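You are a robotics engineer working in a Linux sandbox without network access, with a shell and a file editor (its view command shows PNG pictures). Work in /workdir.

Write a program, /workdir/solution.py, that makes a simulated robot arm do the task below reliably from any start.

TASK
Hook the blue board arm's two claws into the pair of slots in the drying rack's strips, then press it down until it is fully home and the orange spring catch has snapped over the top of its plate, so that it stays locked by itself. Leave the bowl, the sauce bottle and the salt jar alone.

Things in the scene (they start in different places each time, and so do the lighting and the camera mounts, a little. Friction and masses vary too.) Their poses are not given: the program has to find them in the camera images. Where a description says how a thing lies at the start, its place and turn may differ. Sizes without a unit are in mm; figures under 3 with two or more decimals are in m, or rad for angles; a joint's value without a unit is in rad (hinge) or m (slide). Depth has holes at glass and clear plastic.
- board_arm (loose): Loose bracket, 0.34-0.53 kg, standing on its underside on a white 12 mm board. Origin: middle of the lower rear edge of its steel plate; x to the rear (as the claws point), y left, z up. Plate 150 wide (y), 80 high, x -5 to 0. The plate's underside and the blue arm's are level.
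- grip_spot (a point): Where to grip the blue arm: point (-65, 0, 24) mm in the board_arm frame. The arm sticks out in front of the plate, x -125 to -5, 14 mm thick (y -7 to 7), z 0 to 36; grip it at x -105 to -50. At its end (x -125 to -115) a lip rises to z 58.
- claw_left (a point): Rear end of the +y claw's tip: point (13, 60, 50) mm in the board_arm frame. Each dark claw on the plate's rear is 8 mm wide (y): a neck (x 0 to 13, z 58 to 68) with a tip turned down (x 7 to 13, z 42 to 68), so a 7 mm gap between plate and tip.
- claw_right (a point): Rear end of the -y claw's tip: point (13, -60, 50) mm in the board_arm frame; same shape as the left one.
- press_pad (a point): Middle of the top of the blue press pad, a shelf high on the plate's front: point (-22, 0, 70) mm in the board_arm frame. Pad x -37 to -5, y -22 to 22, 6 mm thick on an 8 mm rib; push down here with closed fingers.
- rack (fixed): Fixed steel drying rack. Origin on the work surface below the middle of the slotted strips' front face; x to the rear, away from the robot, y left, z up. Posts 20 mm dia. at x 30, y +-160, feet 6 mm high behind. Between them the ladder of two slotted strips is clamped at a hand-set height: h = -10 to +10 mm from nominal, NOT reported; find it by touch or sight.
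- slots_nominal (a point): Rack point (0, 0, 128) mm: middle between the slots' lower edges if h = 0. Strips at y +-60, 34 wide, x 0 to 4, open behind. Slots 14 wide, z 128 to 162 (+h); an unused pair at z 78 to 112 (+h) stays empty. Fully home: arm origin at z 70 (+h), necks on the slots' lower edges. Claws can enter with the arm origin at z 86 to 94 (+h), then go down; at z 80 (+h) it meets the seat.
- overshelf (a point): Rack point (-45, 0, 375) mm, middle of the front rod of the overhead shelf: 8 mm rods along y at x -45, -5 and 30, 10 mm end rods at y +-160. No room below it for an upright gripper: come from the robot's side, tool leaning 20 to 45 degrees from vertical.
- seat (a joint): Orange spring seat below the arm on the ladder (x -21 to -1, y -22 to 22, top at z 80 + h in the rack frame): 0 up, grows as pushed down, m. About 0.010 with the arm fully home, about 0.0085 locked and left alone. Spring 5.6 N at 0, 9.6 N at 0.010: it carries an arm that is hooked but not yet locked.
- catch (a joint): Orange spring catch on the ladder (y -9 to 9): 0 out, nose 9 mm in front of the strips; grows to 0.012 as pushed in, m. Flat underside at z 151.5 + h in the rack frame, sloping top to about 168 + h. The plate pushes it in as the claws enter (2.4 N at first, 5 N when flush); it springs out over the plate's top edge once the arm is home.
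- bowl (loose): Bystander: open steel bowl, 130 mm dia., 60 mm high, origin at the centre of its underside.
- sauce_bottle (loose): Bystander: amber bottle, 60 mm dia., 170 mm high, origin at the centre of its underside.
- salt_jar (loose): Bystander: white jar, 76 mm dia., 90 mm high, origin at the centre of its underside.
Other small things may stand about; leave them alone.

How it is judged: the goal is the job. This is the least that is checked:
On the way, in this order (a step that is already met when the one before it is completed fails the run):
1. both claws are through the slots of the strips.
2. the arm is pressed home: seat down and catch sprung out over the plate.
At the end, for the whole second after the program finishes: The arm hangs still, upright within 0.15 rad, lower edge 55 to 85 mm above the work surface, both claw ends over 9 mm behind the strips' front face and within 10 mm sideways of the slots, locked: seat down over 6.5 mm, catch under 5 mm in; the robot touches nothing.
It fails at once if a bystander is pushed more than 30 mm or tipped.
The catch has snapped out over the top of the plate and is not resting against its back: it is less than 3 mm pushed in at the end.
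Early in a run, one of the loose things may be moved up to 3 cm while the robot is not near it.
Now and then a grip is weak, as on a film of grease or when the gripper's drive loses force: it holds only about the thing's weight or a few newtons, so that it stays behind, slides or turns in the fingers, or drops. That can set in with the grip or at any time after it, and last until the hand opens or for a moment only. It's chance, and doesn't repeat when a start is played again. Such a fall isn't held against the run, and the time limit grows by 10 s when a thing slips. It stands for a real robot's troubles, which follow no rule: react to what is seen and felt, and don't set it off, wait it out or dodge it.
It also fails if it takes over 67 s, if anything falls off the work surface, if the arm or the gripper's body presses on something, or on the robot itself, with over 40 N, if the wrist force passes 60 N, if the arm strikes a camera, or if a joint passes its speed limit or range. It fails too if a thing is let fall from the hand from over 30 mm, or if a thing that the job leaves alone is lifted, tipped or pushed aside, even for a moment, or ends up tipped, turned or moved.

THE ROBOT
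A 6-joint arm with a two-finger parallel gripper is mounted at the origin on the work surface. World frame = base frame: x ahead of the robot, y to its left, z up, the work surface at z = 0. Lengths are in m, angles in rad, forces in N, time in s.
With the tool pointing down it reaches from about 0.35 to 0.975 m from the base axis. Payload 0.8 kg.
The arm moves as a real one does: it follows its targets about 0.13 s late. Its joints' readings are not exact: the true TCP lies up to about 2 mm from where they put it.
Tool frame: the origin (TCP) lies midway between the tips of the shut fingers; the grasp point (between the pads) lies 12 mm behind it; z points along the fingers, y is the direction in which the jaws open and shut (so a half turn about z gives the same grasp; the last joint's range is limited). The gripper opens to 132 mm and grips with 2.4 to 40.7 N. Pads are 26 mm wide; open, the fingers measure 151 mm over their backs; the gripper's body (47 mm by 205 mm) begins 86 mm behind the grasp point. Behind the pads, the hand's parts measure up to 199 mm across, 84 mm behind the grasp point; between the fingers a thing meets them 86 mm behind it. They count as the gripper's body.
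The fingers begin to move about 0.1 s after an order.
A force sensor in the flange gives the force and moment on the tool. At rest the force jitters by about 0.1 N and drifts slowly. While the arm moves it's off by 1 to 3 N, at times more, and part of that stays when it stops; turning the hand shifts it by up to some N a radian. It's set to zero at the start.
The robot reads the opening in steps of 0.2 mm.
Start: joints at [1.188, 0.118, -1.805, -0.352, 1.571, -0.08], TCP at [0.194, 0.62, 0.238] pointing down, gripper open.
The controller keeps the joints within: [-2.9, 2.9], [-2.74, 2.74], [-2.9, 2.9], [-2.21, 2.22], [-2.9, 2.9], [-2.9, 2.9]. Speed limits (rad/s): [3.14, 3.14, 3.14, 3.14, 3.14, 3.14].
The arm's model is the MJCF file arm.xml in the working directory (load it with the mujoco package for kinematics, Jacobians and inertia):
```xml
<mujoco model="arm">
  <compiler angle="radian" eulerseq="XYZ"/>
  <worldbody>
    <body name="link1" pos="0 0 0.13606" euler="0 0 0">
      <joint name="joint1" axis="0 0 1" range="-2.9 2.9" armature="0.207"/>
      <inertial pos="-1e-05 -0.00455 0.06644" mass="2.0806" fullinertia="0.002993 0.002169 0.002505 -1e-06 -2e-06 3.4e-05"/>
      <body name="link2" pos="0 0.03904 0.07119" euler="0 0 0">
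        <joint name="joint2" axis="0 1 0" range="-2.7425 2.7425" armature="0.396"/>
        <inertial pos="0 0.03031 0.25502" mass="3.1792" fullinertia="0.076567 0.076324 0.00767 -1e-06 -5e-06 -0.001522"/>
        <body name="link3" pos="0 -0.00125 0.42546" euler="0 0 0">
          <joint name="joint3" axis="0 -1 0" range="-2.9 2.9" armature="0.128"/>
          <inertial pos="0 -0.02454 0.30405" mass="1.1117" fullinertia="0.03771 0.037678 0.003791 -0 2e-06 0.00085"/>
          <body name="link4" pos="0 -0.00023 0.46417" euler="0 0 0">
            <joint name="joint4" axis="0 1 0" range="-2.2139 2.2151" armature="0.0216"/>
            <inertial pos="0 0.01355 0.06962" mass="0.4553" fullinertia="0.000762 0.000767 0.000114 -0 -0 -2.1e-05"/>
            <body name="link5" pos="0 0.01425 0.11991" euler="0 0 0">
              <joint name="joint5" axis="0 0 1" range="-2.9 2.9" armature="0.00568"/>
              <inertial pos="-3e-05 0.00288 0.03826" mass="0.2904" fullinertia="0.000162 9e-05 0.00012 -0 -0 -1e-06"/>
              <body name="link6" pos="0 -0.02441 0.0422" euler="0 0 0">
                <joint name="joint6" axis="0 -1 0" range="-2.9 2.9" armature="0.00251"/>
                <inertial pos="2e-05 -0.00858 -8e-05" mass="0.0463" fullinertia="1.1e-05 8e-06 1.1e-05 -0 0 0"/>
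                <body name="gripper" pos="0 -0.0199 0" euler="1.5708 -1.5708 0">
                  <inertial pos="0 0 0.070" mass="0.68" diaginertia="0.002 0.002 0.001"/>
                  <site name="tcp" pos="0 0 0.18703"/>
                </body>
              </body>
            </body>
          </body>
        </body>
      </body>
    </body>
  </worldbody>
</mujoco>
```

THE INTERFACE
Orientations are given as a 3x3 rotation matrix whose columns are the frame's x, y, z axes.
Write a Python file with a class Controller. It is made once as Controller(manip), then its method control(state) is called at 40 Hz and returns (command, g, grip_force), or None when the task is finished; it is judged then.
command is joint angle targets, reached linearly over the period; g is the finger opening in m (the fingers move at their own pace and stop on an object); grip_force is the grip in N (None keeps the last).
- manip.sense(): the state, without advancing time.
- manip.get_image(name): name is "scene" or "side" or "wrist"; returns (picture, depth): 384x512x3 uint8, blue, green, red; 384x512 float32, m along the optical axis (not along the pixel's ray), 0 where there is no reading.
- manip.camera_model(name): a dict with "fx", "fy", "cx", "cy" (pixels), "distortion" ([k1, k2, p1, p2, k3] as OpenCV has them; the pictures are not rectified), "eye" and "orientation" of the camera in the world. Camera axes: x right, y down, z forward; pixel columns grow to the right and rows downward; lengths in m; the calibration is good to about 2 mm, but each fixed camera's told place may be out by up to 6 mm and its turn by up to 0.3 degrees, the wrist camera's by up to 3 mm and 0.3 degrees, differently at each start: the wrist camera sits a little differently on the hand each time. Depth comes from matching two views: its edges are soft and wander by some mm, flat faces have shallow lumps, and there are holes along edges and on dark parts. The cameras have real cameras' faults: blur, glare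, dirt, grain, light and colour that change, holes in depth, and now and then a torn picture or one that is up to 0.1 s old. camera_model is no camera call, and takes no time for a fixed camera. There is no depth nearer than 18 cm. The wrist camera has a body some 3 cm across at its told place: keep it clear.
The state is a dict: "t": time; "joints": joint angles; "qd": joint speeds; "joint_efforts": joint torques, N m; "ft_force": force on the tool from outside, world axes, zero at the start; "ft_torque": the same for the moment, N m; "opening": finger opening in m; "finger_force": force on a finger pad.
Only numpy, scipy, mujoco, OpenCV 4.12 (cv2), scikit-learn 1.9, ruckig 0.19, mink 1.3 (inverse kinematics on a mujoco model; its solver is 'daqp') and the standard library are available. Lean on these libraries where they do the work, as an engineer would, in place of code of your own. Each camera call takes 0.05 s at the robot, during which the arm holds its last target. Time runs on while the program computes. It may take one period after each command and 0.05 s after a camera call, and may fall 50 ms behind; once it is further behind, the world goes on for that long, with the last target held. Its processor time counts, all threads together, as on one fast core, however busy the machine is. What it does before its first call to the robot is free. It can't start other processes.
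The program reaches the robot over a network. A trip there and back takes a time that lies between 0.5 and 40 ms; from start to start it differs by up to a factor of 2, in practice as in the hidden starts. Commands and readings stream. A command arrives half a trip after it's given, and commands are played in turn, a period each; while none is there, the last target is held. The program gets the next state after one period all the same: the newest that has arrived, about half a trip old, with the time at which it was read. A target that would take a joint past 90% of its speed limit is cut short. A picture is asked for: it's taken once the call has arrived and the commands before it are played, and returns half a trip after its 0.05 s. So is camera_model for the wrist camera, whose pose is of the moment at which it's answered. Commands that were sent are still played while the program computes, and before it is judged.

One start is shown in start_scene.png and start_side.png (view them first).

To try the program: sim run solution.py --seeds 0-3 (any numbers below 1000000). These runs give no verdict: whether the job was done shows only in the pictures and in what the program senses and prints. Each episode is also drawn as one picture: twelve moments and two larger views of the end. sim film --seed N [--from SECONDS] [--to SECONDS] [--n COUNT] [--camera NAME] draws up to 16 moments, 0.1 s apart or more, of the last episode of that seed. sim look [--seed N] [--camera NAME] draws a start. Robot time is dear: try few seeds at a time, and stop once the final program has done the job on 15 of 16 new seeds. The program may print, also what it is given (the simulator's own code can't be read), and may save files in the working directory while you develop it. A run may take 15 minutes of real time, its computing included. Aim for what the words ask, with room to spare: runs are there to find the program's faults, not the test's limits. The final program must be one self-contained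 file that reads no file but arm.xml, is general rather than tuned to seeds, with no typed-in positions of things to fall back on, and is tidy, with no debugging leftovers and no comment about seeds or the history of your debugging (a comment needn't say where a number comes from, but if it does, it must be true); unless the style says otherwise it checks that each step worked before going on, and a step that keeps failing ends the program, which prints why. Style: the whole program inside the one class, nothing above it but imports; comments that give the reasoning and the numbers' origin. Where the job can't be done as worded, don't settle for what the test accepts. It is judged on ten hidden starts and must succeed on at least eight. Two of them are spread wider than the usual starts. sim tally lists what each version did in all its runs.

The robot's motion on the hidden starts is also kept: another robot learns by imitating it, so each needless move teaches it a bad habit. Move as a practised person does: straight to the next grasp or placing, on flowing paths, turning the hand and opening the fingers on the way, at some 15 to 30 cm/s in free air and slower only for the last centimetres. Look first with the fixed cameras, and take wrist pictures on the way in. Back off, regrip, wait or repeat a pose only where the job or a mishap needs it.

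View /workdir/start_scene.png

View /workdir/start_side.png

```bash
cd /workdir; ls -la; cat arm.xml; sim --help; nproc; python -V
```

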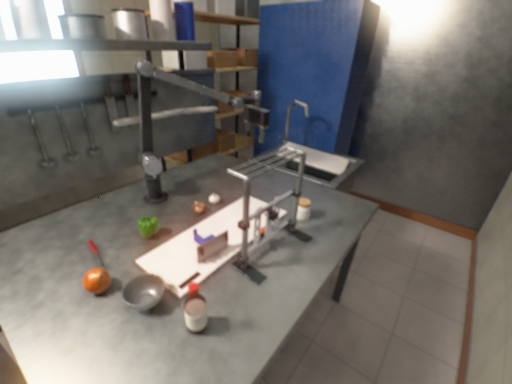

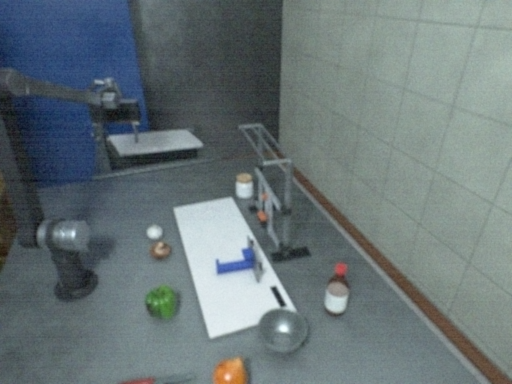

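```text
total 508
drwxr-xr-x  3 agent agent   4096 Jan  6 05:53 .
drwxr-xr-x 23 root  root    4096 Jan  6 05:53 ..
-rw-r--r--  1 agent agent   2073 Jan  1  1970 arm.xml
drwxr-xr-x  2 agent agent   4096 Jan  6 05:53 pics
-rw-r--r--  1 agent agent 229935 Jan  1  1970 start_scene.png
-rw-r--r--  1 agent agent 268212 Jan  1  1970 start_side.png
<mujoco model="arm">
  <compiler angle="radian" eulerseq="XYZ"/>
  <worldbody>
    <body name="link1" pos="0 0 0.13606" euler="0 0 0">
      <joint name="joint1" axis="0 0 1" range="-2.9 2.9" armature="0.207"/>
      <inertial pos="-1e-05 -0.00455 0.06644" mass="2.0806" fullinertia="0.002993 0.002169 0.002505 -1e-06 -2e-06 3.4e-05"/>
      <body name="link2" pos="0 0.03904 0.07119" euler="0 0 0">
        <joint name="joint2" axis="0 1 0" range="-2.7425 2.7425" armature="0.396"/>
        <inertial pos="0 0.03031 0.25502" mass="3.1792" fullinertia="0.076567 0.076324 0.00767 -1e-06 -5e-06 -0.001522"/>
        <body name="link3" pos="0 -0.00125 0.42546" euler="0 0 0">
          <joint name="joint3" axis="0 -1 0" range="-2.9 2.9" armature="0.128"/>
          <inertial pos="0 -0.02454 0.30405" mass="1.1117" fullinertia="0.03771 0.037678 0.003791 -0 2e-06 0.00085"/>
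          <body name="link4" pos="0 -0.00023 0.46417" euler="0 0 0">
            <joint name="joint4" axis="0 1 0" range="-2.2139 2.2151" armature="0.0216"/>
            <inertial pos="0 0.01355 0.06962" mass="0.4553" fullinertia="0.000762 0.000767 0.000114 -0 -0 -2.1e-05"/>
            <body name="link5" pos="0 0.01425 0.11991" euler="0 0 0">
              <joint name="joint5" axis="0 0 1" range="-2.9 2.9" armature="0.00568"/>
              <inertial pos="-3e-05 0.00288 0.03826" mass="0.2904" fullinertia="0.000162 9e-05 0.00012 -0 -0 -1e-06"/>
              <body name="link6" pos="0 -0.02441 0.0422" euler="0 0 0">
                <joint name="joint6" axis="0 -1 0" range="-2.9 2.9" armature="0.00251"/>
                <inertial pos="2e-05 -0.00858 -8e-05" mass="0.0463" fullinertia="1.1e-05 8e-06 1.1e-05 -0 0 0"/>
                <body name="gripper" pos="0 -0.0199 0" euler="1.5708 -1.5708 0">
                  <inertial pos="0 0 0.070" mass="0.68" diaginertia="0.002 0.002 0.001"/>
                  <site name="tcp" pos="0 0 0.18703"/>
                </body>
              </body>
            </body>
          </body>
        </body>
      </body>
    </body>
  </worldbody>
</mujoco>usage: sim [-h] {run,look,film,tally} ...

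positional arguments:
  {run,look,film,tally}

options:
  -h, --help            show this help message and exit
4
Python 3.13.15
```

```bash
cd /workdir; sim run --help; sim look --help; sim film --help; sim tally --help; ls pics; sim look --seed 1; sim look --seed 2 --camera wrist; ls pics
```

```text
usage: sim run [-h] [--seeds SEEDS] [--film] program

positional arguments:
  program

options:
  -h, --help     show this help message and exit
  --seeds SEEDS
  --film
usage: sim look [-h] [--seed SEED] [--camera CAMERA]

options:
  -h, --help       show this help message and exit
  --seed SEED
  --camera CAMERA
usage: sim film [-h] [--seed SEED] [--from START] [--to STOP] [--n N]
                [--camera CAMERA]

options:
  -h, --help       show this help message and exit
  --seed SEED
  --from START
  --to STOP
  --n N
  --camera CAMERA
usage: sim tally [-h] [program]

positional arguments:
  program

options:
  -h, --help  show this help message and exit
picture: /workdir/pics/look_1.png
picture: /workdir/pics/look_2.png
look_1.png
look_2.png
```

View /workdir/pics/look_1.png

View /workdir/pics/look_2.png

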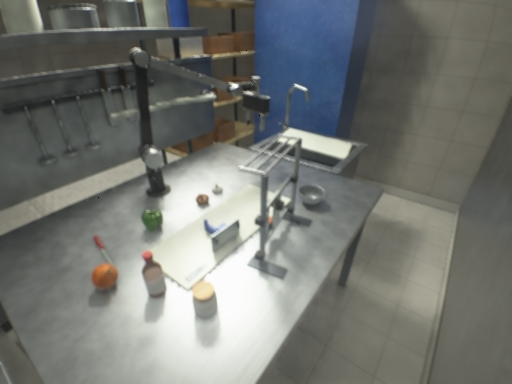

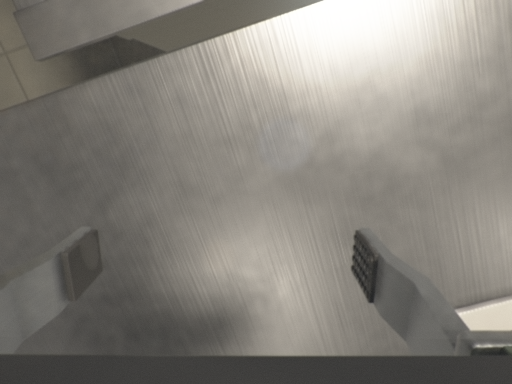

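```bash
cd /workdir; mkdir -p data dev; cat > dev/probe0.py <<'E'
import numpy as np, pickle, time, os
class Controller:
    def __init__(s, m):
        s.m=m
    def control(s, st):
        d={'st':st}
        for n in ['scene','side','wrist']:
            d[n]=[s.m.get_image(n) for _ in range(2)]
            d[n+'_m']=s.m.camera_model(n)
        print(st, d['scene_m'], d['side_m'], d['wrist_m'])
        k=len([f for f in os.listdir('data') if f.startswith('p0_')])
        pickle.dump(d,open('data/p0_%d_%d.pkl'%(k,int(abs(d['side_m']['eye'][0])*1e5)),'wb'))
        return None
E
time sim run dev/probe0.py --seeds 0-5; ls data pics
```

```text
seed 0: ran (1.88 s)
  peaks (forces smoothed over 0.04 s; joint_speed as a share of its limit): {'wrist_N': 1.18, 'joint_speed': 0.01}
  printed:
    {'t': 0.0, 'joints': array([ 1.18808416,  0.11819363, -1.81738589, -0.33812335,  1.56710498,
           -0.08008091]), 'qd': array([ 0.00152607, -0.01313251,  0.03469894, -0.03836977,  0.00902647,
           -0.00075944]), 'joint_efforts': array([ 1.80703906e-02, -1.81072802e+01,  1.05779219e+01, -1.72797945e+00,
           -4.44480987e-03,  8.88336710e-03]), 'ft_force': array([0., 0., 0.]), 'ft_torque': array([-6.38160907e-05, -8.97912784e-04,  5.43156781e-04]), 'finger_force': 0.0, 'opening': 0.132354} {'fx': 259.456, 'fy': 258.392, 'cx': 240.532, 'cy': 197.212, 'distortion': array([ 0.023, -0.038,  0.   ,  0.   ,  0.   ]), 'eye': array([ 1.1280829 , -0.67409253,  0.71415374]), 'orientation': array([[ 0.76005347,  0.33394004, -0.55749688],
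           [ 0.64984209, -0.38408901,  0.65588177],
           [ 0.00489676, -0.86079015, -0.50893648]])} {'fx': 350.6773333333333, 'fy': 350.6773333333333, 'cx': 255.5, 'cy': 191.5, 'distortion': array([-0.05,  0.06,  0.  ,  0.  ,  0.  ]), 'eye': array([ 0.25874182, -0.96170098,  0.82377315]), 'orientation': array([[ 0.93777544, -0.19080278,  0.2901233 ],
           [-0.34701322, -0.48460386,  0.80295761],
           [-0.01261167, -0.85367054, -0.52066069]])} {'fx': 345.92, 'fy': 345.76, 'cx': 256.3, 'cy': 191.82, 'distortion': array([-0.028 ,  0.0185,  0.    ,  0.    ,  0.    ]), 'eye': array([0.22948737, 0.68268521, 0.3910654 ]), 'orientation': array([[ 0.95445288, -0.28581545, -0.08561091],
           [-0.2983583 , -0.91293784, -0.27843641],
           [ 0.00142399,  0.29129716, -0.95663156]])}
seed 1: ran (1.86 s)
  peaks (forces smoothed over 0.04 s; joint_speed as a share of its limit): {'wrist_N': 1.18, 'joint_speed': 0.01}
  printed:
    {'t': 0.0, 'joints': array([ 1.1880902 ,  0.11819916, -1.8173943 , -0.33812935,  1.56710668,
           -0.08006495]), 'qd': array([-0.00085134, -0.0114566 ,  0.035206  , -0.03708202,  0.01564205,
            0.0022403 ]), 'joint_efforts': array([  0.02289291, -18.13644198,  10.58892857,  -1.72467685,
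             0.02012967,   0.02069722]), 'ft_force': array([0., 0., 0.]), 'ft_torque': array([0.01040732, 0.00693781, 0.00392159]), 'finger_force': 0.0, 'opening': 0.132354} {'fx': 259.456, 'fy': 258.392, 'cx': 240.532, 'cy': 197.212, 'distortion': array([ 0.023, -0.038,  0.   ,  0.   ,  0.   ]), 'eye': array([ 1.11223374, -0.65334447,  0.71459179]), 'orientation': array([[ 0.77982763,  0.32597545, -0.53442388],
           [ 0.6257845 , -0.42804693,  0.6520503 ],
           [-0.01620611, -0.84292101, -0.5377932 ]])} {'fx': 350.6773333333333, 'fy': 350.6773333333333, 'cx': 255.5, 'cy': 191.5, 'distortion': array([-0.05,  0.06,  0.  ,  0.  ,  0.  ]), 'eye': array([ 0.27522   , -0.96426616,  0.81959566]), 'orientation': array([[ 0.94987635, -0.16520246,  0.26541113],
           [-0.31255987, -0.4844005 ,  0.81710616],
           [-0.00642267, -0.85910669, -0.51175624]])} {'fx': 345.92, 'fy': 345.76, 'cx': 256.3, 'cy': 191.82, 'distortion': array([-0.028 ,  0.0185,  0.    ,  0.    ,  0.    ]), 'eye': array([0.22947147, 0.68264719, 0.39091469]), 'orientation': array([[ 0.95445602, -0.28578711, -0.08567046],
           [-0.29834804, -0.91283997, -0.27876808],
           [ 0.0014649 ,  0.29163148, -0.95652963]])}
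seed 2: ran (1.88 s)
  peaks (forces smoothed over 0.04 s; joint_speed as a share of its limit): {'wrist_N': 1.18, 'joint_speed': 0.01}
  printed:
    {'t': 0.0, 'joints': array([ 1.18809832,  0.11819936, -1.81739042, -0.33812391,  1.56710012,
           -0.08006011]), 'qd': array([-0.00128006, -0.01360307,  0.04032799, -0.03569853,  0.01397622,
           -0.00328736]), 'joint_efforts': array([ 1.81502806e-02, -1.81560448e+01,  1.05770528e+01, -1.72842279e+00,
           -2.42691552e-03, -1.60312915e-02]), 'ft_force': array([0., 0., 0.]), 'ft_torque': array([-0.00015976,  0.00151196,  0.00114016]), 'finger_force': 0.0, 'opening': 0.132354} {'fx': 259.456, 'fy': 258.392, 'cx': 240.532, 'cy': 197.212, 'distortion': array([ 0.023, -0.038,  0.   ,  0.   ,  0.   ]), 'eye': array([ 1.10060399, -0.6478545 ,  0.70867975]), 'orientation': array([[ 0.77705292,  0.32602924, -0.53841777],
           [ 0.62927898, -0.38332996,  0.67606664],
           [ 0.01402583, -0.86415455, -0.50303101]])} {'fx': 350.6773333333333, 'fy': 350.6773333333333, 'cx': 255.5, 'cy': 191.5, 'distortion': array([-0.05,  0.06,  0.  ,  0.  ,  0.  ]), 'eye': array([ 0.26021917, -0.9533561 ,  0.82771804]), 'orientation': array([[ 0.9465012 , -0.14337751,  0.28909923],
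           [-0.32189156, -0.48286728,  0.81438628],
           [ 0.02283188, -0.86387619, -0.50318647]])} {'fx': 345.92, 'fy': 345.76, 'cx': 256.3, 'cy': 191.82, 'distortion': array([-0.028 ,  0.0185,  0.    ,  0.    ,  0.    ]), 'eye': array([0.22948199, 0.68268147, 0.39107428]), 'orientation': array([[ 0.95445288, -0.28581545, -0.08561091],
           [-0.2983583 , -0.91293784, -0.27843641],
           [ 0.00142399,  0.29129716, -0.95663156]])}
seed 3: ran (1.82 s)
  peaks (forces smoothed over 0.04 s; joint_speed as a share of its limit): {'wrist_N': 1.18, 'joint_speed': 0.01}
  printed:
    {'t': 0.0, 'joints': array([ 1.18809247,  0.11819828, -1.81739645, -0.3381246 ,  1.5671148 ,
           -0.08006813]), 'qd': array([-0.00184623, -0.01034491,  0.038518  , -0.03501417,  0.01121391,
           -0.00248001]), 'joint_efforts': array([-4.62676324e-04, -1.81889796e+01,  1.05720428e+01, -1.70347328e+00,
            8.06723525e-03, -3.20122442e-03]), 'ft_force': array([0., 0., 0.]), 'ft_torque': array([-0.00819311,  0.00128327,  0.00624581]), 'finger_force': 0.0, 'opening': 0.132354} {'fx': 259.456, 'fy': 258.392, 'cx': 240.532, 'cy': 197.212, 'distortion': array([ 0.023, -0.038,  0.   ,  0.   ,  0.   ]), 'eye': array([ 1.11761123, -0.6480646 ,  0.70936103]), 'orientation': array([[ 0.76393968,  0.32379202, -0.55817103],
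           [ 0.6452814 , -0.38713735,  0.65858681],
           [-0.0028437 , -0.86329798, -0.50468655]])} {'fx': 350.6773333333333, 'fy': 350.6773333333333, 'cx': 255.5, 'cy': 191.5, 'distortion': array([-0.05,  0.06,  0.  ,  0.  ,  0.  ]), 'eye': array([ 0.27615892, -0.95119345,  0.81656929]), 'orientation': array([[ 0.95290598, -0.14695727,  0.2652805 ],
           [-0.30298578, -0.49892159,  0.81195866],
           [ 0.01303094, -0.85409649, -0.51995133]])} {'fx': 345.92, 'fy': 345.76, 'cx': 256.3, 'cy': 191.82, 'distortion': array([-0.028 ,  0.0185,  0.    ,  0.    ,  0.    ]), 'eye': array([0.22954708, 0.68283522, 0.3917902 ]), 'orientation': array([[ 0.95445764, -0.28599223, -0.08496501],
           [-0.29834183, -0.91333486, -0.27714905],
           [ 0.00166097,  0.28987564, -0.95706288]])}
seed 4: ran (1.86 s)
  peaks (forces smoothed over 0.04 s; joint_speed as a share of its limit): {'wrist_N': 1.18, 'joint_speed': 0.01}
  printed:
    {'t': 0.0, 'joints': array([ 1.18809162,  0.11819941, -1.81739212, -0.33811976,  1.56710794,
           -0.08006854]), 'qd': array([-5.68833065e-04, -1.12485417e-02,  3.71638966e-02, -3.84735176e-02,
            1.03063046e-02,  5.83514224e-05]), 'joint_efforts': array([ 1.42719521e-02, -1.81732996e+01,  1.05719432e+01, -1.71960381e+00,
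           -2.23151629e-02, -1.21815382e-02]), 'ft_force': array([0., 0., 0.]), 'ft_torque': array([ 0.00145339, -0.00271833,  0.01272044]), 'finger_force': 0.0, 'opening': 0.132354} {'fx': 259.456, 'fy': 258.392, 'cx': 240.532, 'cy': 197.212, 'distortion': array([ 0.023, -0.038,  0.   ,  0.   ,  0.   ]), 'eye': array([ 1.1411109 , -0.65741514,  0.70364885]), 'orientation': array([[ 0.73154205,  0.33451425, -0.59409296],
           [ 0.6816474 , -0.34063156,  0.6475546 ],
           [ 0.01424943, -0.87867534, -0.47720708]])} {'fx': 350.6773333333333, 'fy': 350.6773333333333, 'cx': 255.5, 'cy': 191.5, 'distortion': array([-0.05,  0.06,  0.  ,  0.  ,  0.  ]), 'eye': array([ 0.25175719, -0.95278411,  0.81770058]), 'orientation': array([[ 0.92940331, -0.20639866,  0.30595601],
           [-0.36867315, -0.48098772,  0.79544385],
           [-0.01701746, -0.85208592, -0.52312522]])} {'fx': 345.92, 'fy': 345.76, 'cx': 256.3, 'cy': 191.82, 'distortion': array([-0.028 ,  0.0185,  0.    ,  0.    ,  0.    ]), 'eye': array([0.22947169, 0.6826491 , 0.39091479]), 'orientation': array([[ 0.95445602, -0.28578711, -0.08567046],
           [-0.29834804, -0.91283997, -0.27876808],
           [ 0.0014649 ,  0.29163148, -0.95652963]])}
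seed 5: ran (1.8 s)
  peaks (forces smoothed over 0.04 s; joint_speed as a share of its limit): {'wrist_N': 1.18, 'joint_speed': 0.01}
  printed:
    {'t': 0.0, 'joints': array([ 1.18809292,  0.11819301, -1.81739369, -0.3381338 ,  1.56710908,
           -0.08007612]), 'qd': array([ 0.00074109, -0.00843433,  0.03646569, -0.0400074 ,  0.01295264,
           -0.00081349]), 'joint_efforts': array([ 1.64716688e-02, -1.82140583e+01,  1.05496687e+01, -1.70935385e+00,
           -2.82838855e-02,  1.03413652e-02]), 'ft_force': array([0., 0., 0.]), 'ft_torque': array([-0.01224204, -0.00430566, -0.00104442]), 'finger_force': 0.0, 'opening': 0.132354} {'fx': 259.456, 'fy': 258.392, 'cx': 240.532, 'cy': 197.212, 'distortion': array([ 0.023, -0.038,  0.   ,  0.   ,  0.   ]), 'eye': array([ 1.14025617, -0.65290454,  0.71073204]), 'orientation': array([[ 0.75693903,  0.32475766, -0.56707651],
           [ 0.65348084, -0.37944547,  0.65496865],
           [-0.00246853, -0.86634496, -0.49944   ]])} {'fx': 350.6773333333333, 'fy': 350.6773333333333, 'cx': 255.5, 'cy': 191.5, 'distortion': array([-0.05,  0.06,  0.  ,  0.  ,  0.  ]), 'eye': array([ 0.26516612, -0.96471132,  0.83788267]), 'orientation': array([[ 0.94862334, -0.17268006,  0.26513273],
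           [-0.3161476 , -0.48332508,  0.8163624 ],
           [-0.01282421, -0.8582415 , -0.51308583]])} {'fx': 345.92, 'fy': 345.76, 'cx': 256.3, 'cy': 191.82, 'distortion': array([-0.028 ,  0.0185,  0.    ,  0.    ,  0.    ]), 'eye': array([0.22959748, 0.68296735, 0.39241738]), 'orientation': array([[ 0.95445215, -0.28611925, -0.08459827],
           [-0.29835946, -0.91369853, -0.27592866],
           [ 0.00165118,  0.2886014 , -0.95744791]])}
6 run
data:
p0_0_26021.pkl
p0_1_27522.pkl
p0_2_27615.pkl
p0_3_25874.pkl
p0_4_25175.pkl
p0_5_26516.pkl

pics:
look_1.png
look_2.png

real	0m23.274s
user	0m0.035s
sys	0m0.013s
```

```bash
cd /workdir; cat > dev/u.py <<'E'
import numpy as np, cv2, pickle, glob
def cloud(dep,m):
    h,w=dep.shape
    K=np.array([[m['fx'],0,m['cx']],[0,m['fy'],m['cy']],[0,0,1]])
    uv=np.stack(np.meshgrid(np.arange(w),np.arange(h)),-1).reshape(-1,1,2).astype(np.float32)
    n=cv2.undistortPoints(uv,K,m['distortion']).reshape(h,w,2)
    r=np.concatenate([n,np.ones((h,w,1))],-1)
    return (r*dep[...,None])@m['orientation'].T+m['eye']
def proj(P,m):
    K=np.array([[m['fx'],0,m['cx']],[0,m['fy'],m['cy']],[0,0,1]])
    c=(np.asarray(P,float).reshape(-1,3)-m['eye'])@m['orientation']
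    return cv2.projectPoints(c,np.zeros(3),np.zeros(3),K,m['distortion'])[0].reshape(-1,2)
E
cat > dev/v0.py <<'E'
import sys; sys.path.insert(0,'dev')
from u import *
rows=[];tops=[]
for f in sorted(glob.glob('data/p0_*')):
    d=pickle.load(open(f,'rb')); r=[]
    top=np.zeros((500,400,3),np.uint8)
    for n in ['scene','side']:
        im,dep=d[n][0]; m=d[n+'_m']
        P=cloud(dep,m)
        c=proj([0.6,-0.05,0.12],m)[0].astype(int)
        sl=np.s_[c[1]-85:c[1]+85,c[0]-85:c[0]+85]
        z=cv2.applyColorMap(np.clip(P[...,2]/0.2*255+20,0,255).astype(np.uint8),cv2.COLORMAP_TURBO); z[dep==0]=0
        r+= [cv2.resize(x[sl],None,fx=2.8,fy=2.8,interpolation=cv2.INTER_CUBIC) for x in (im,z)]
        p=P[dep>0];col=im[dep>0]; o=np.argsort(p[:,2]);p=p[o];col=col[o]
        u=((p[:,0]-0.2)*500).astype(int);v=((0.5-p[:,1])*500).astype(int);k=(u>=0)&(u<400)&(v>=0)&(v<500)&(p[:,2]>0.02)&(p[:,2]<0.45)
        top[v[k],u[k]]=col[k]
    rows.append(np.hstack(r));tops.append(top)
cv2.imwrite('pics/a.png',np.vstack(rows[:3]));cv2.imwrite('pics/b.png',np.vstack(rows[3:]))
cv2.imwrite('pics/c.png',cv2.resize(np.vstack([np.hstack(tops[:3]),np.hstack(tops[3:])]),None,fx=1.5,fy=1.5))
E
python dev/v0.py
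```

View /workdir/pics/a.png

View /workdir/pics/b.png

View /workdir/pics/c.png

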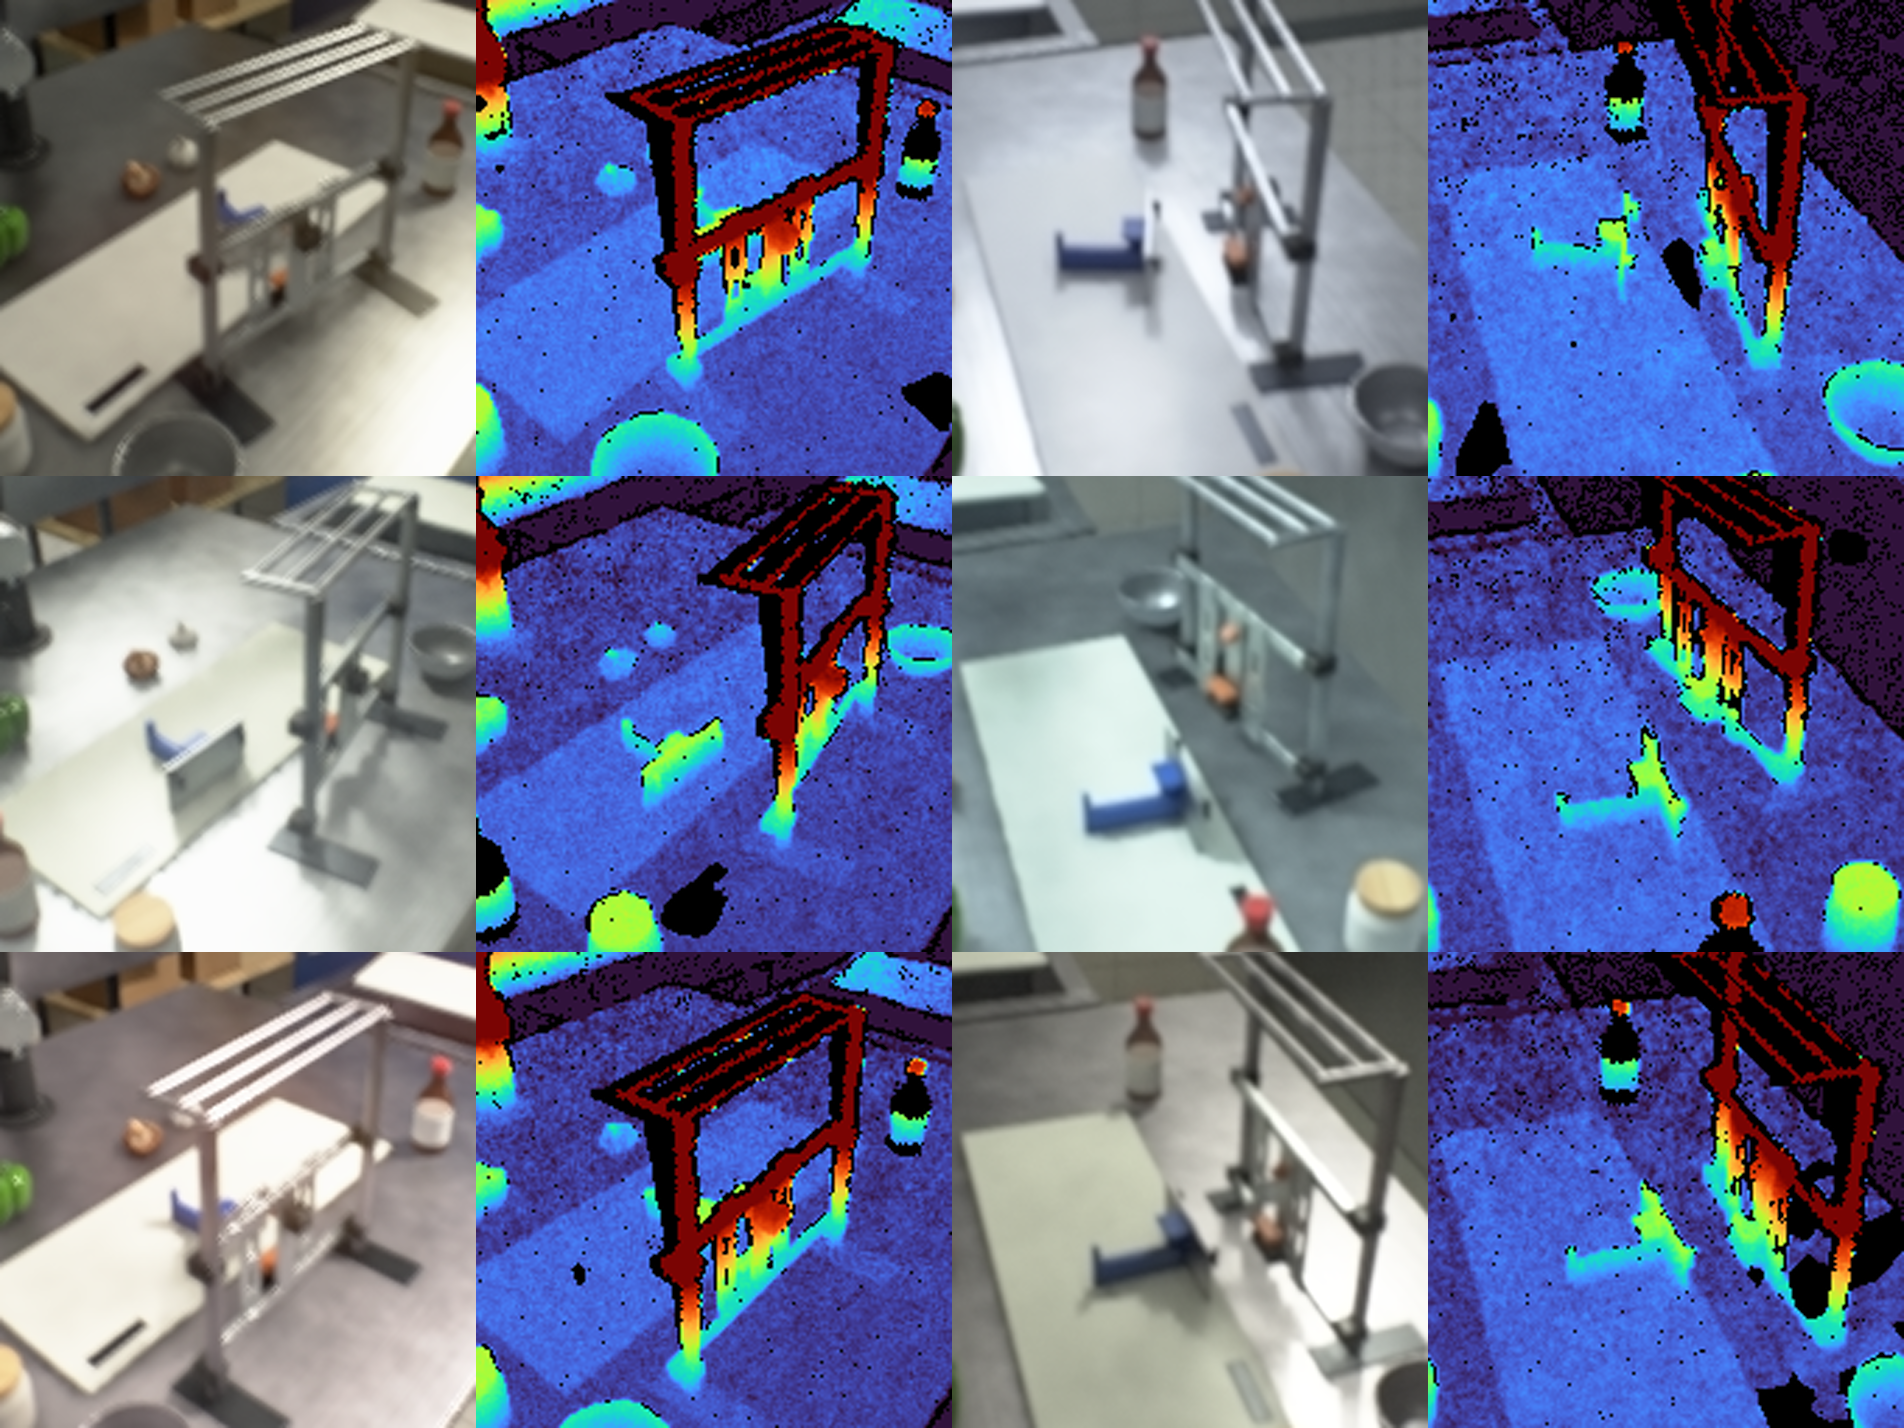

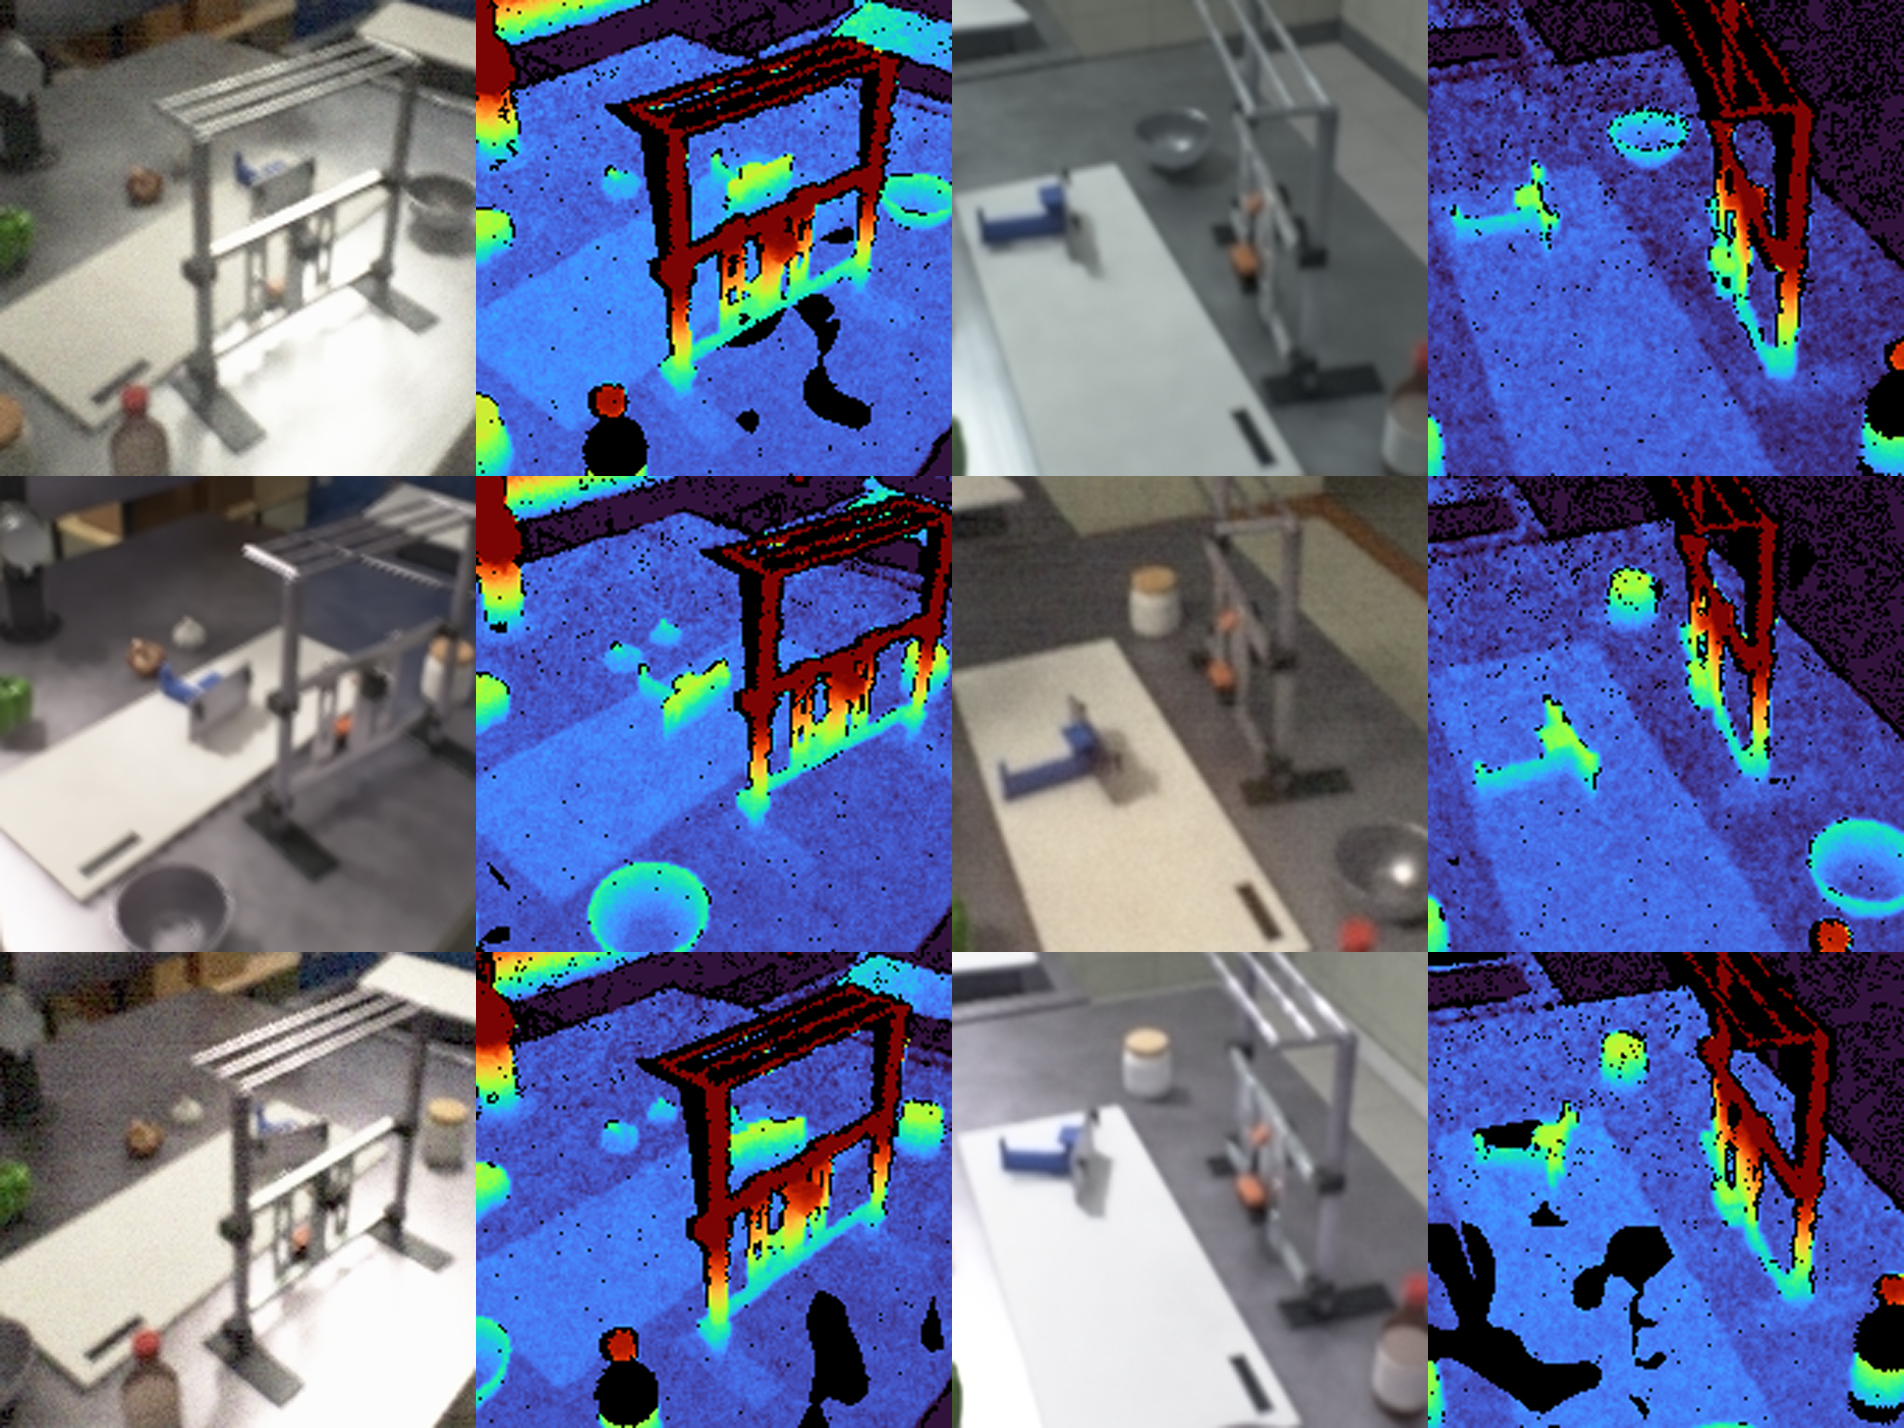

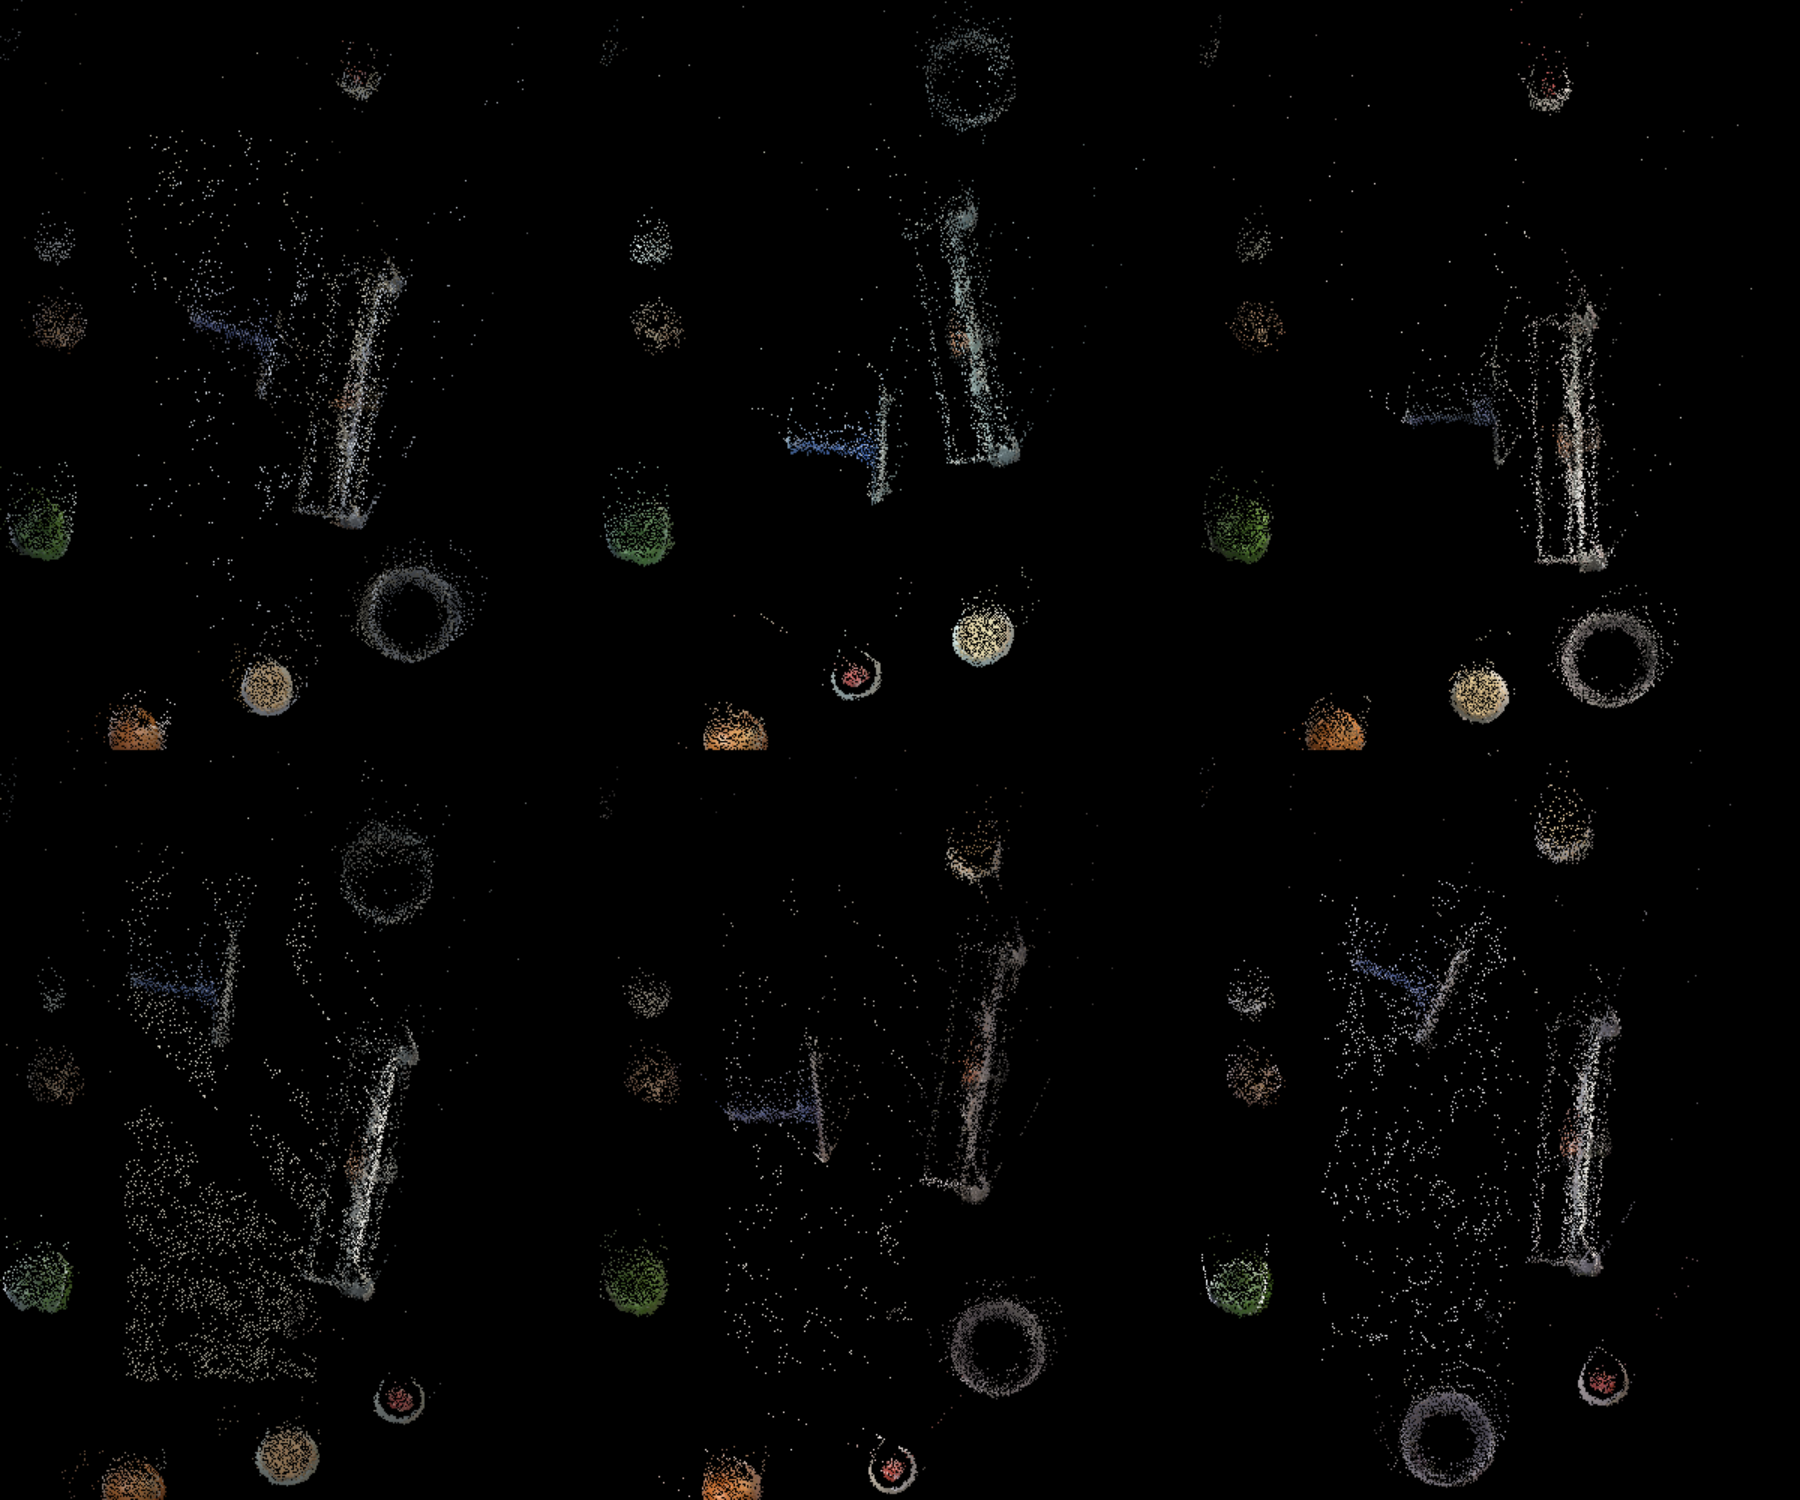

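```bash
cd /workdir; cat > dev/k.py <<'E'
import mujoco, numpy as np, pickle, glob
np.set_printoptions(precision=4,suppress=True)
m=mujoco.MjModel.from_xml_path('arm.xml'); d=mujoco.MjData(m)
for f in sorted(glob.glob('data/p0_*'))[:3]:
  D=pickle.load(open(f,'rb'))
  for q in ([1.188, 0.118, -1.805, -0.352, 1.571, -0.08],D['st']['joints']):
    d.qpos[:]=q; mujoco.mj_forward(m,d)
    R=d.site_xmat[0].reshape(3,3);p=d.site_xpos[0]
    print(p,R.ravel(), R.T@(D['wrist_m']['eye']-p), (R.T@D['wrist_m']['orientation']).ravel())
E
python dev/k.py
cat > dev/v1.py <<'E'
import sys; sys.path.insert(0,'dev')
from u import *
np.set_printoptions(precision=3,suppress=True)
for f in sorted(glob.glob('data/p0_*')):
    d=pickle.load(open(f,'rb'))
    for n in ['scene','side']:
        im,dep=d[n][0]; m=d[n+'_m']; P=cloud(dep,m)
        k=(dep>0)&(np.hypot(P[...,0],P[...,1])<1.0)&(P[...,0]>0.3)
        z=P[k][:,2]; t=np.abs(z)<0.008
        A=np.c_[P[k][t][:,:2]-[.6,0],np.ones(t.sum())]
        hsv=cv2.cvtColor(im,cv2.COLOR_BGR2HSV); f_=im.astype(float)
        b=k&(f_[...,0]>1.3*f_[...,2]+5)&(f_[...,0]>1.15*f_[...,1])&(P[...,2]>0.005)&(P[...,2]<0.15)
        hi=k&(P[...,2]>0.35)&(P[...,2]<0.4)
        print(f,n,np.linalg.lstsq(A,z[t])[0],b.sum(),np.median(P[b],0),P[b].std(0),np.median(im[b],0),hi.sum(),P[hi].mean(0),P[hi].std(0))
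E
python dev/v1.py
```

```text
[0.1939 0.6203 0.2383] [ 0.2982  0.9545 -0.0003  0.9545 -0.2982 -0.0001 -0.0002 -0.0002 -1.    ] [ 0.0701  0.0154 -0.1528] [-0.0002 -0.9567 -0.2911  1.     -0.0006  0.0015 -0.0016 -0.2911  0.9567]
[0.1916 0.6124 0.2286] [ 0.2979  0.9546 -0.0065  0.9542 -0.298  -0.0261 -0.0269  0.0015 -0.9996] [ 0.0739  0.0155 -0.1645] [-0.0004 -0.9641 -0.2655  1.     -0.0003 -0.0002  0.0001 -0.2655  0.9641]
[0.1939 0.6203 0.2383] [ 0.2982  0.9545 -0.0003  0.9545 -0.2982 -0.0001 -0.0002 -0.0002 -1.    ] [ 0.0701  0.0154 -0.1527] [-0.0002 -0.9566 -0.2915  1.     -0.0006  0.0016 -0.0017 -0.2915  0.9566]
[0.1916 0.6124 0.2286] [ 0.2979  0.9546 -0.0065  0.9542 -0.298  -0.0261 -0.0269  0.0015 -0.9996] [ 0.0739  0.0155 -0.1644] [-0.0004 -0.964  -0.2658  1.     -0.0003 -0.0002  0.0001 -0.2658  0.964 ]
[0.1939 0.6203 0.2383] [ 0.2982  0.9545 -0.0003  0.9545 -0.2982 -0.0001 -0.0002 -0.0002 -1.    ] [ 0.0703  0.0154 -0.1536] [-0.0002 -0.9571 -0.2897  1.     -0.0007  0.0018 -0.0019 -0.2897  0.9571]
[0.1916 0.6124 0.2286] [ 0.2979  0.9546 -0.0065  0.9542 -0.298  -0.0261 -0.0269  0.0015 -0.9996] [ 0.0741  0.0155 -0.1653] [-0.0004 -0.9645 -0.264   1.     -0.0004  0.     -0.0001 -0.264   0.9645]
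data/p0_0_26021.pkl scene [-0.002  0.003  0.001] 5 [0.476 0.064 0.047] [0.006 0.002 0.002] [98. 71. 71.] 543 [ 0.664 -0.051  0.375] [0.035 0.118 0.007]
data/p0_0_26021.pkl side [0.004 0.    0.002] 294 [0.521 0.055 0.038] [0.032 0.013 0.019] [91. 61. 51.] 375 [ 0.666 -0.069  0.375] [0.039 0.127 0.007]
data/p0_1_27522.pkl scene [-0.002  0.003 -0.001] 36 [ 0.487 -0.095  0.037] [0.014 0.002 0.008] [138.5 107.5  94.5] 377 [0.691 0.019 0.371] [0.056 0.136 0.007]
data/p0_1_27522.pkl side [-0.004  0.002 -0.001] 512 [ 0.53  -0.099  0.039] [0.037 0.014 0.022] [139.  91.  64.] 366 [0.687 0.018 0.371] [0.037 0.117 0.006]
data/p0_2_27615.pkl scene [-0.003  0.001 -0.002] 10 [ 0.496 -0.056  0.041] [0.042 0.005 0.021] [149.  107.5 108.5] 579 [ 0.694 -0.117  0.371] [0.032 0.118 0.007]
data/p0_2_27615.pkl side [-0.003 -0.    -0.001] 210 [ 0.551 -0.059  0.039] [0.037 0.005 0.018] [67. 51. 43.] 458 [ 0.693 -0.118  0.37 ] [0.029 0.117 0.006]
data/p0_3_25874.pkl scene [0.    0.    0.005] 9 [0.407 0.186 0.046] [0.005 0.003 0.006] [98. 74. 67.] 523 [ 0.685 -0.069  0.379] [0.039 0.119 0.009]
data/p0_3_25874.pkl side [-0.007  0.002 -0.002] 288 [0.45  0.183 0.037] [0.034 0.01  0.021] [91. 62. 49.] 375 [ 0.671 -0.092  0.37 ] [0.036 0.117 0.006]
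data/p0_4_25175.pkl scene [-0.003 -0.001  0.003] 95 [0.406 0.018 0.045] [0.064 0.183 0.023] [132.  89.  79.] 403 [0.7   0.052 0.376] [0.036 0.119 0.008]
data/p0_4_25175.pkl side [-0.004  0.002 -0.001] 109 [0.469 0.015 0.071] [0.028 0.011 0.018] [109.  79.  73.] 258 [0.692 0.023 0.37 ] [0.034 0.113 0.007]
data/p0_5_26516.pkl scene [-0.002 -0.003  0.002] 4 [0.431 0.204 0.045] [0.004 0.001 0.003] [143.  110.5 103. ] 479 [ 0.705 -0.055  0.374] [0.032 0.118 0.008]
data/p0_5_26516.pkl side [ 0.001 -0.     0.003] 210 [0.463 0.196 0.042] [0.029 0.016 0.021] [137.  89.  78.] 356 [ 0.697 -0.05   0.378] [0.029 0.124 0.008]
```

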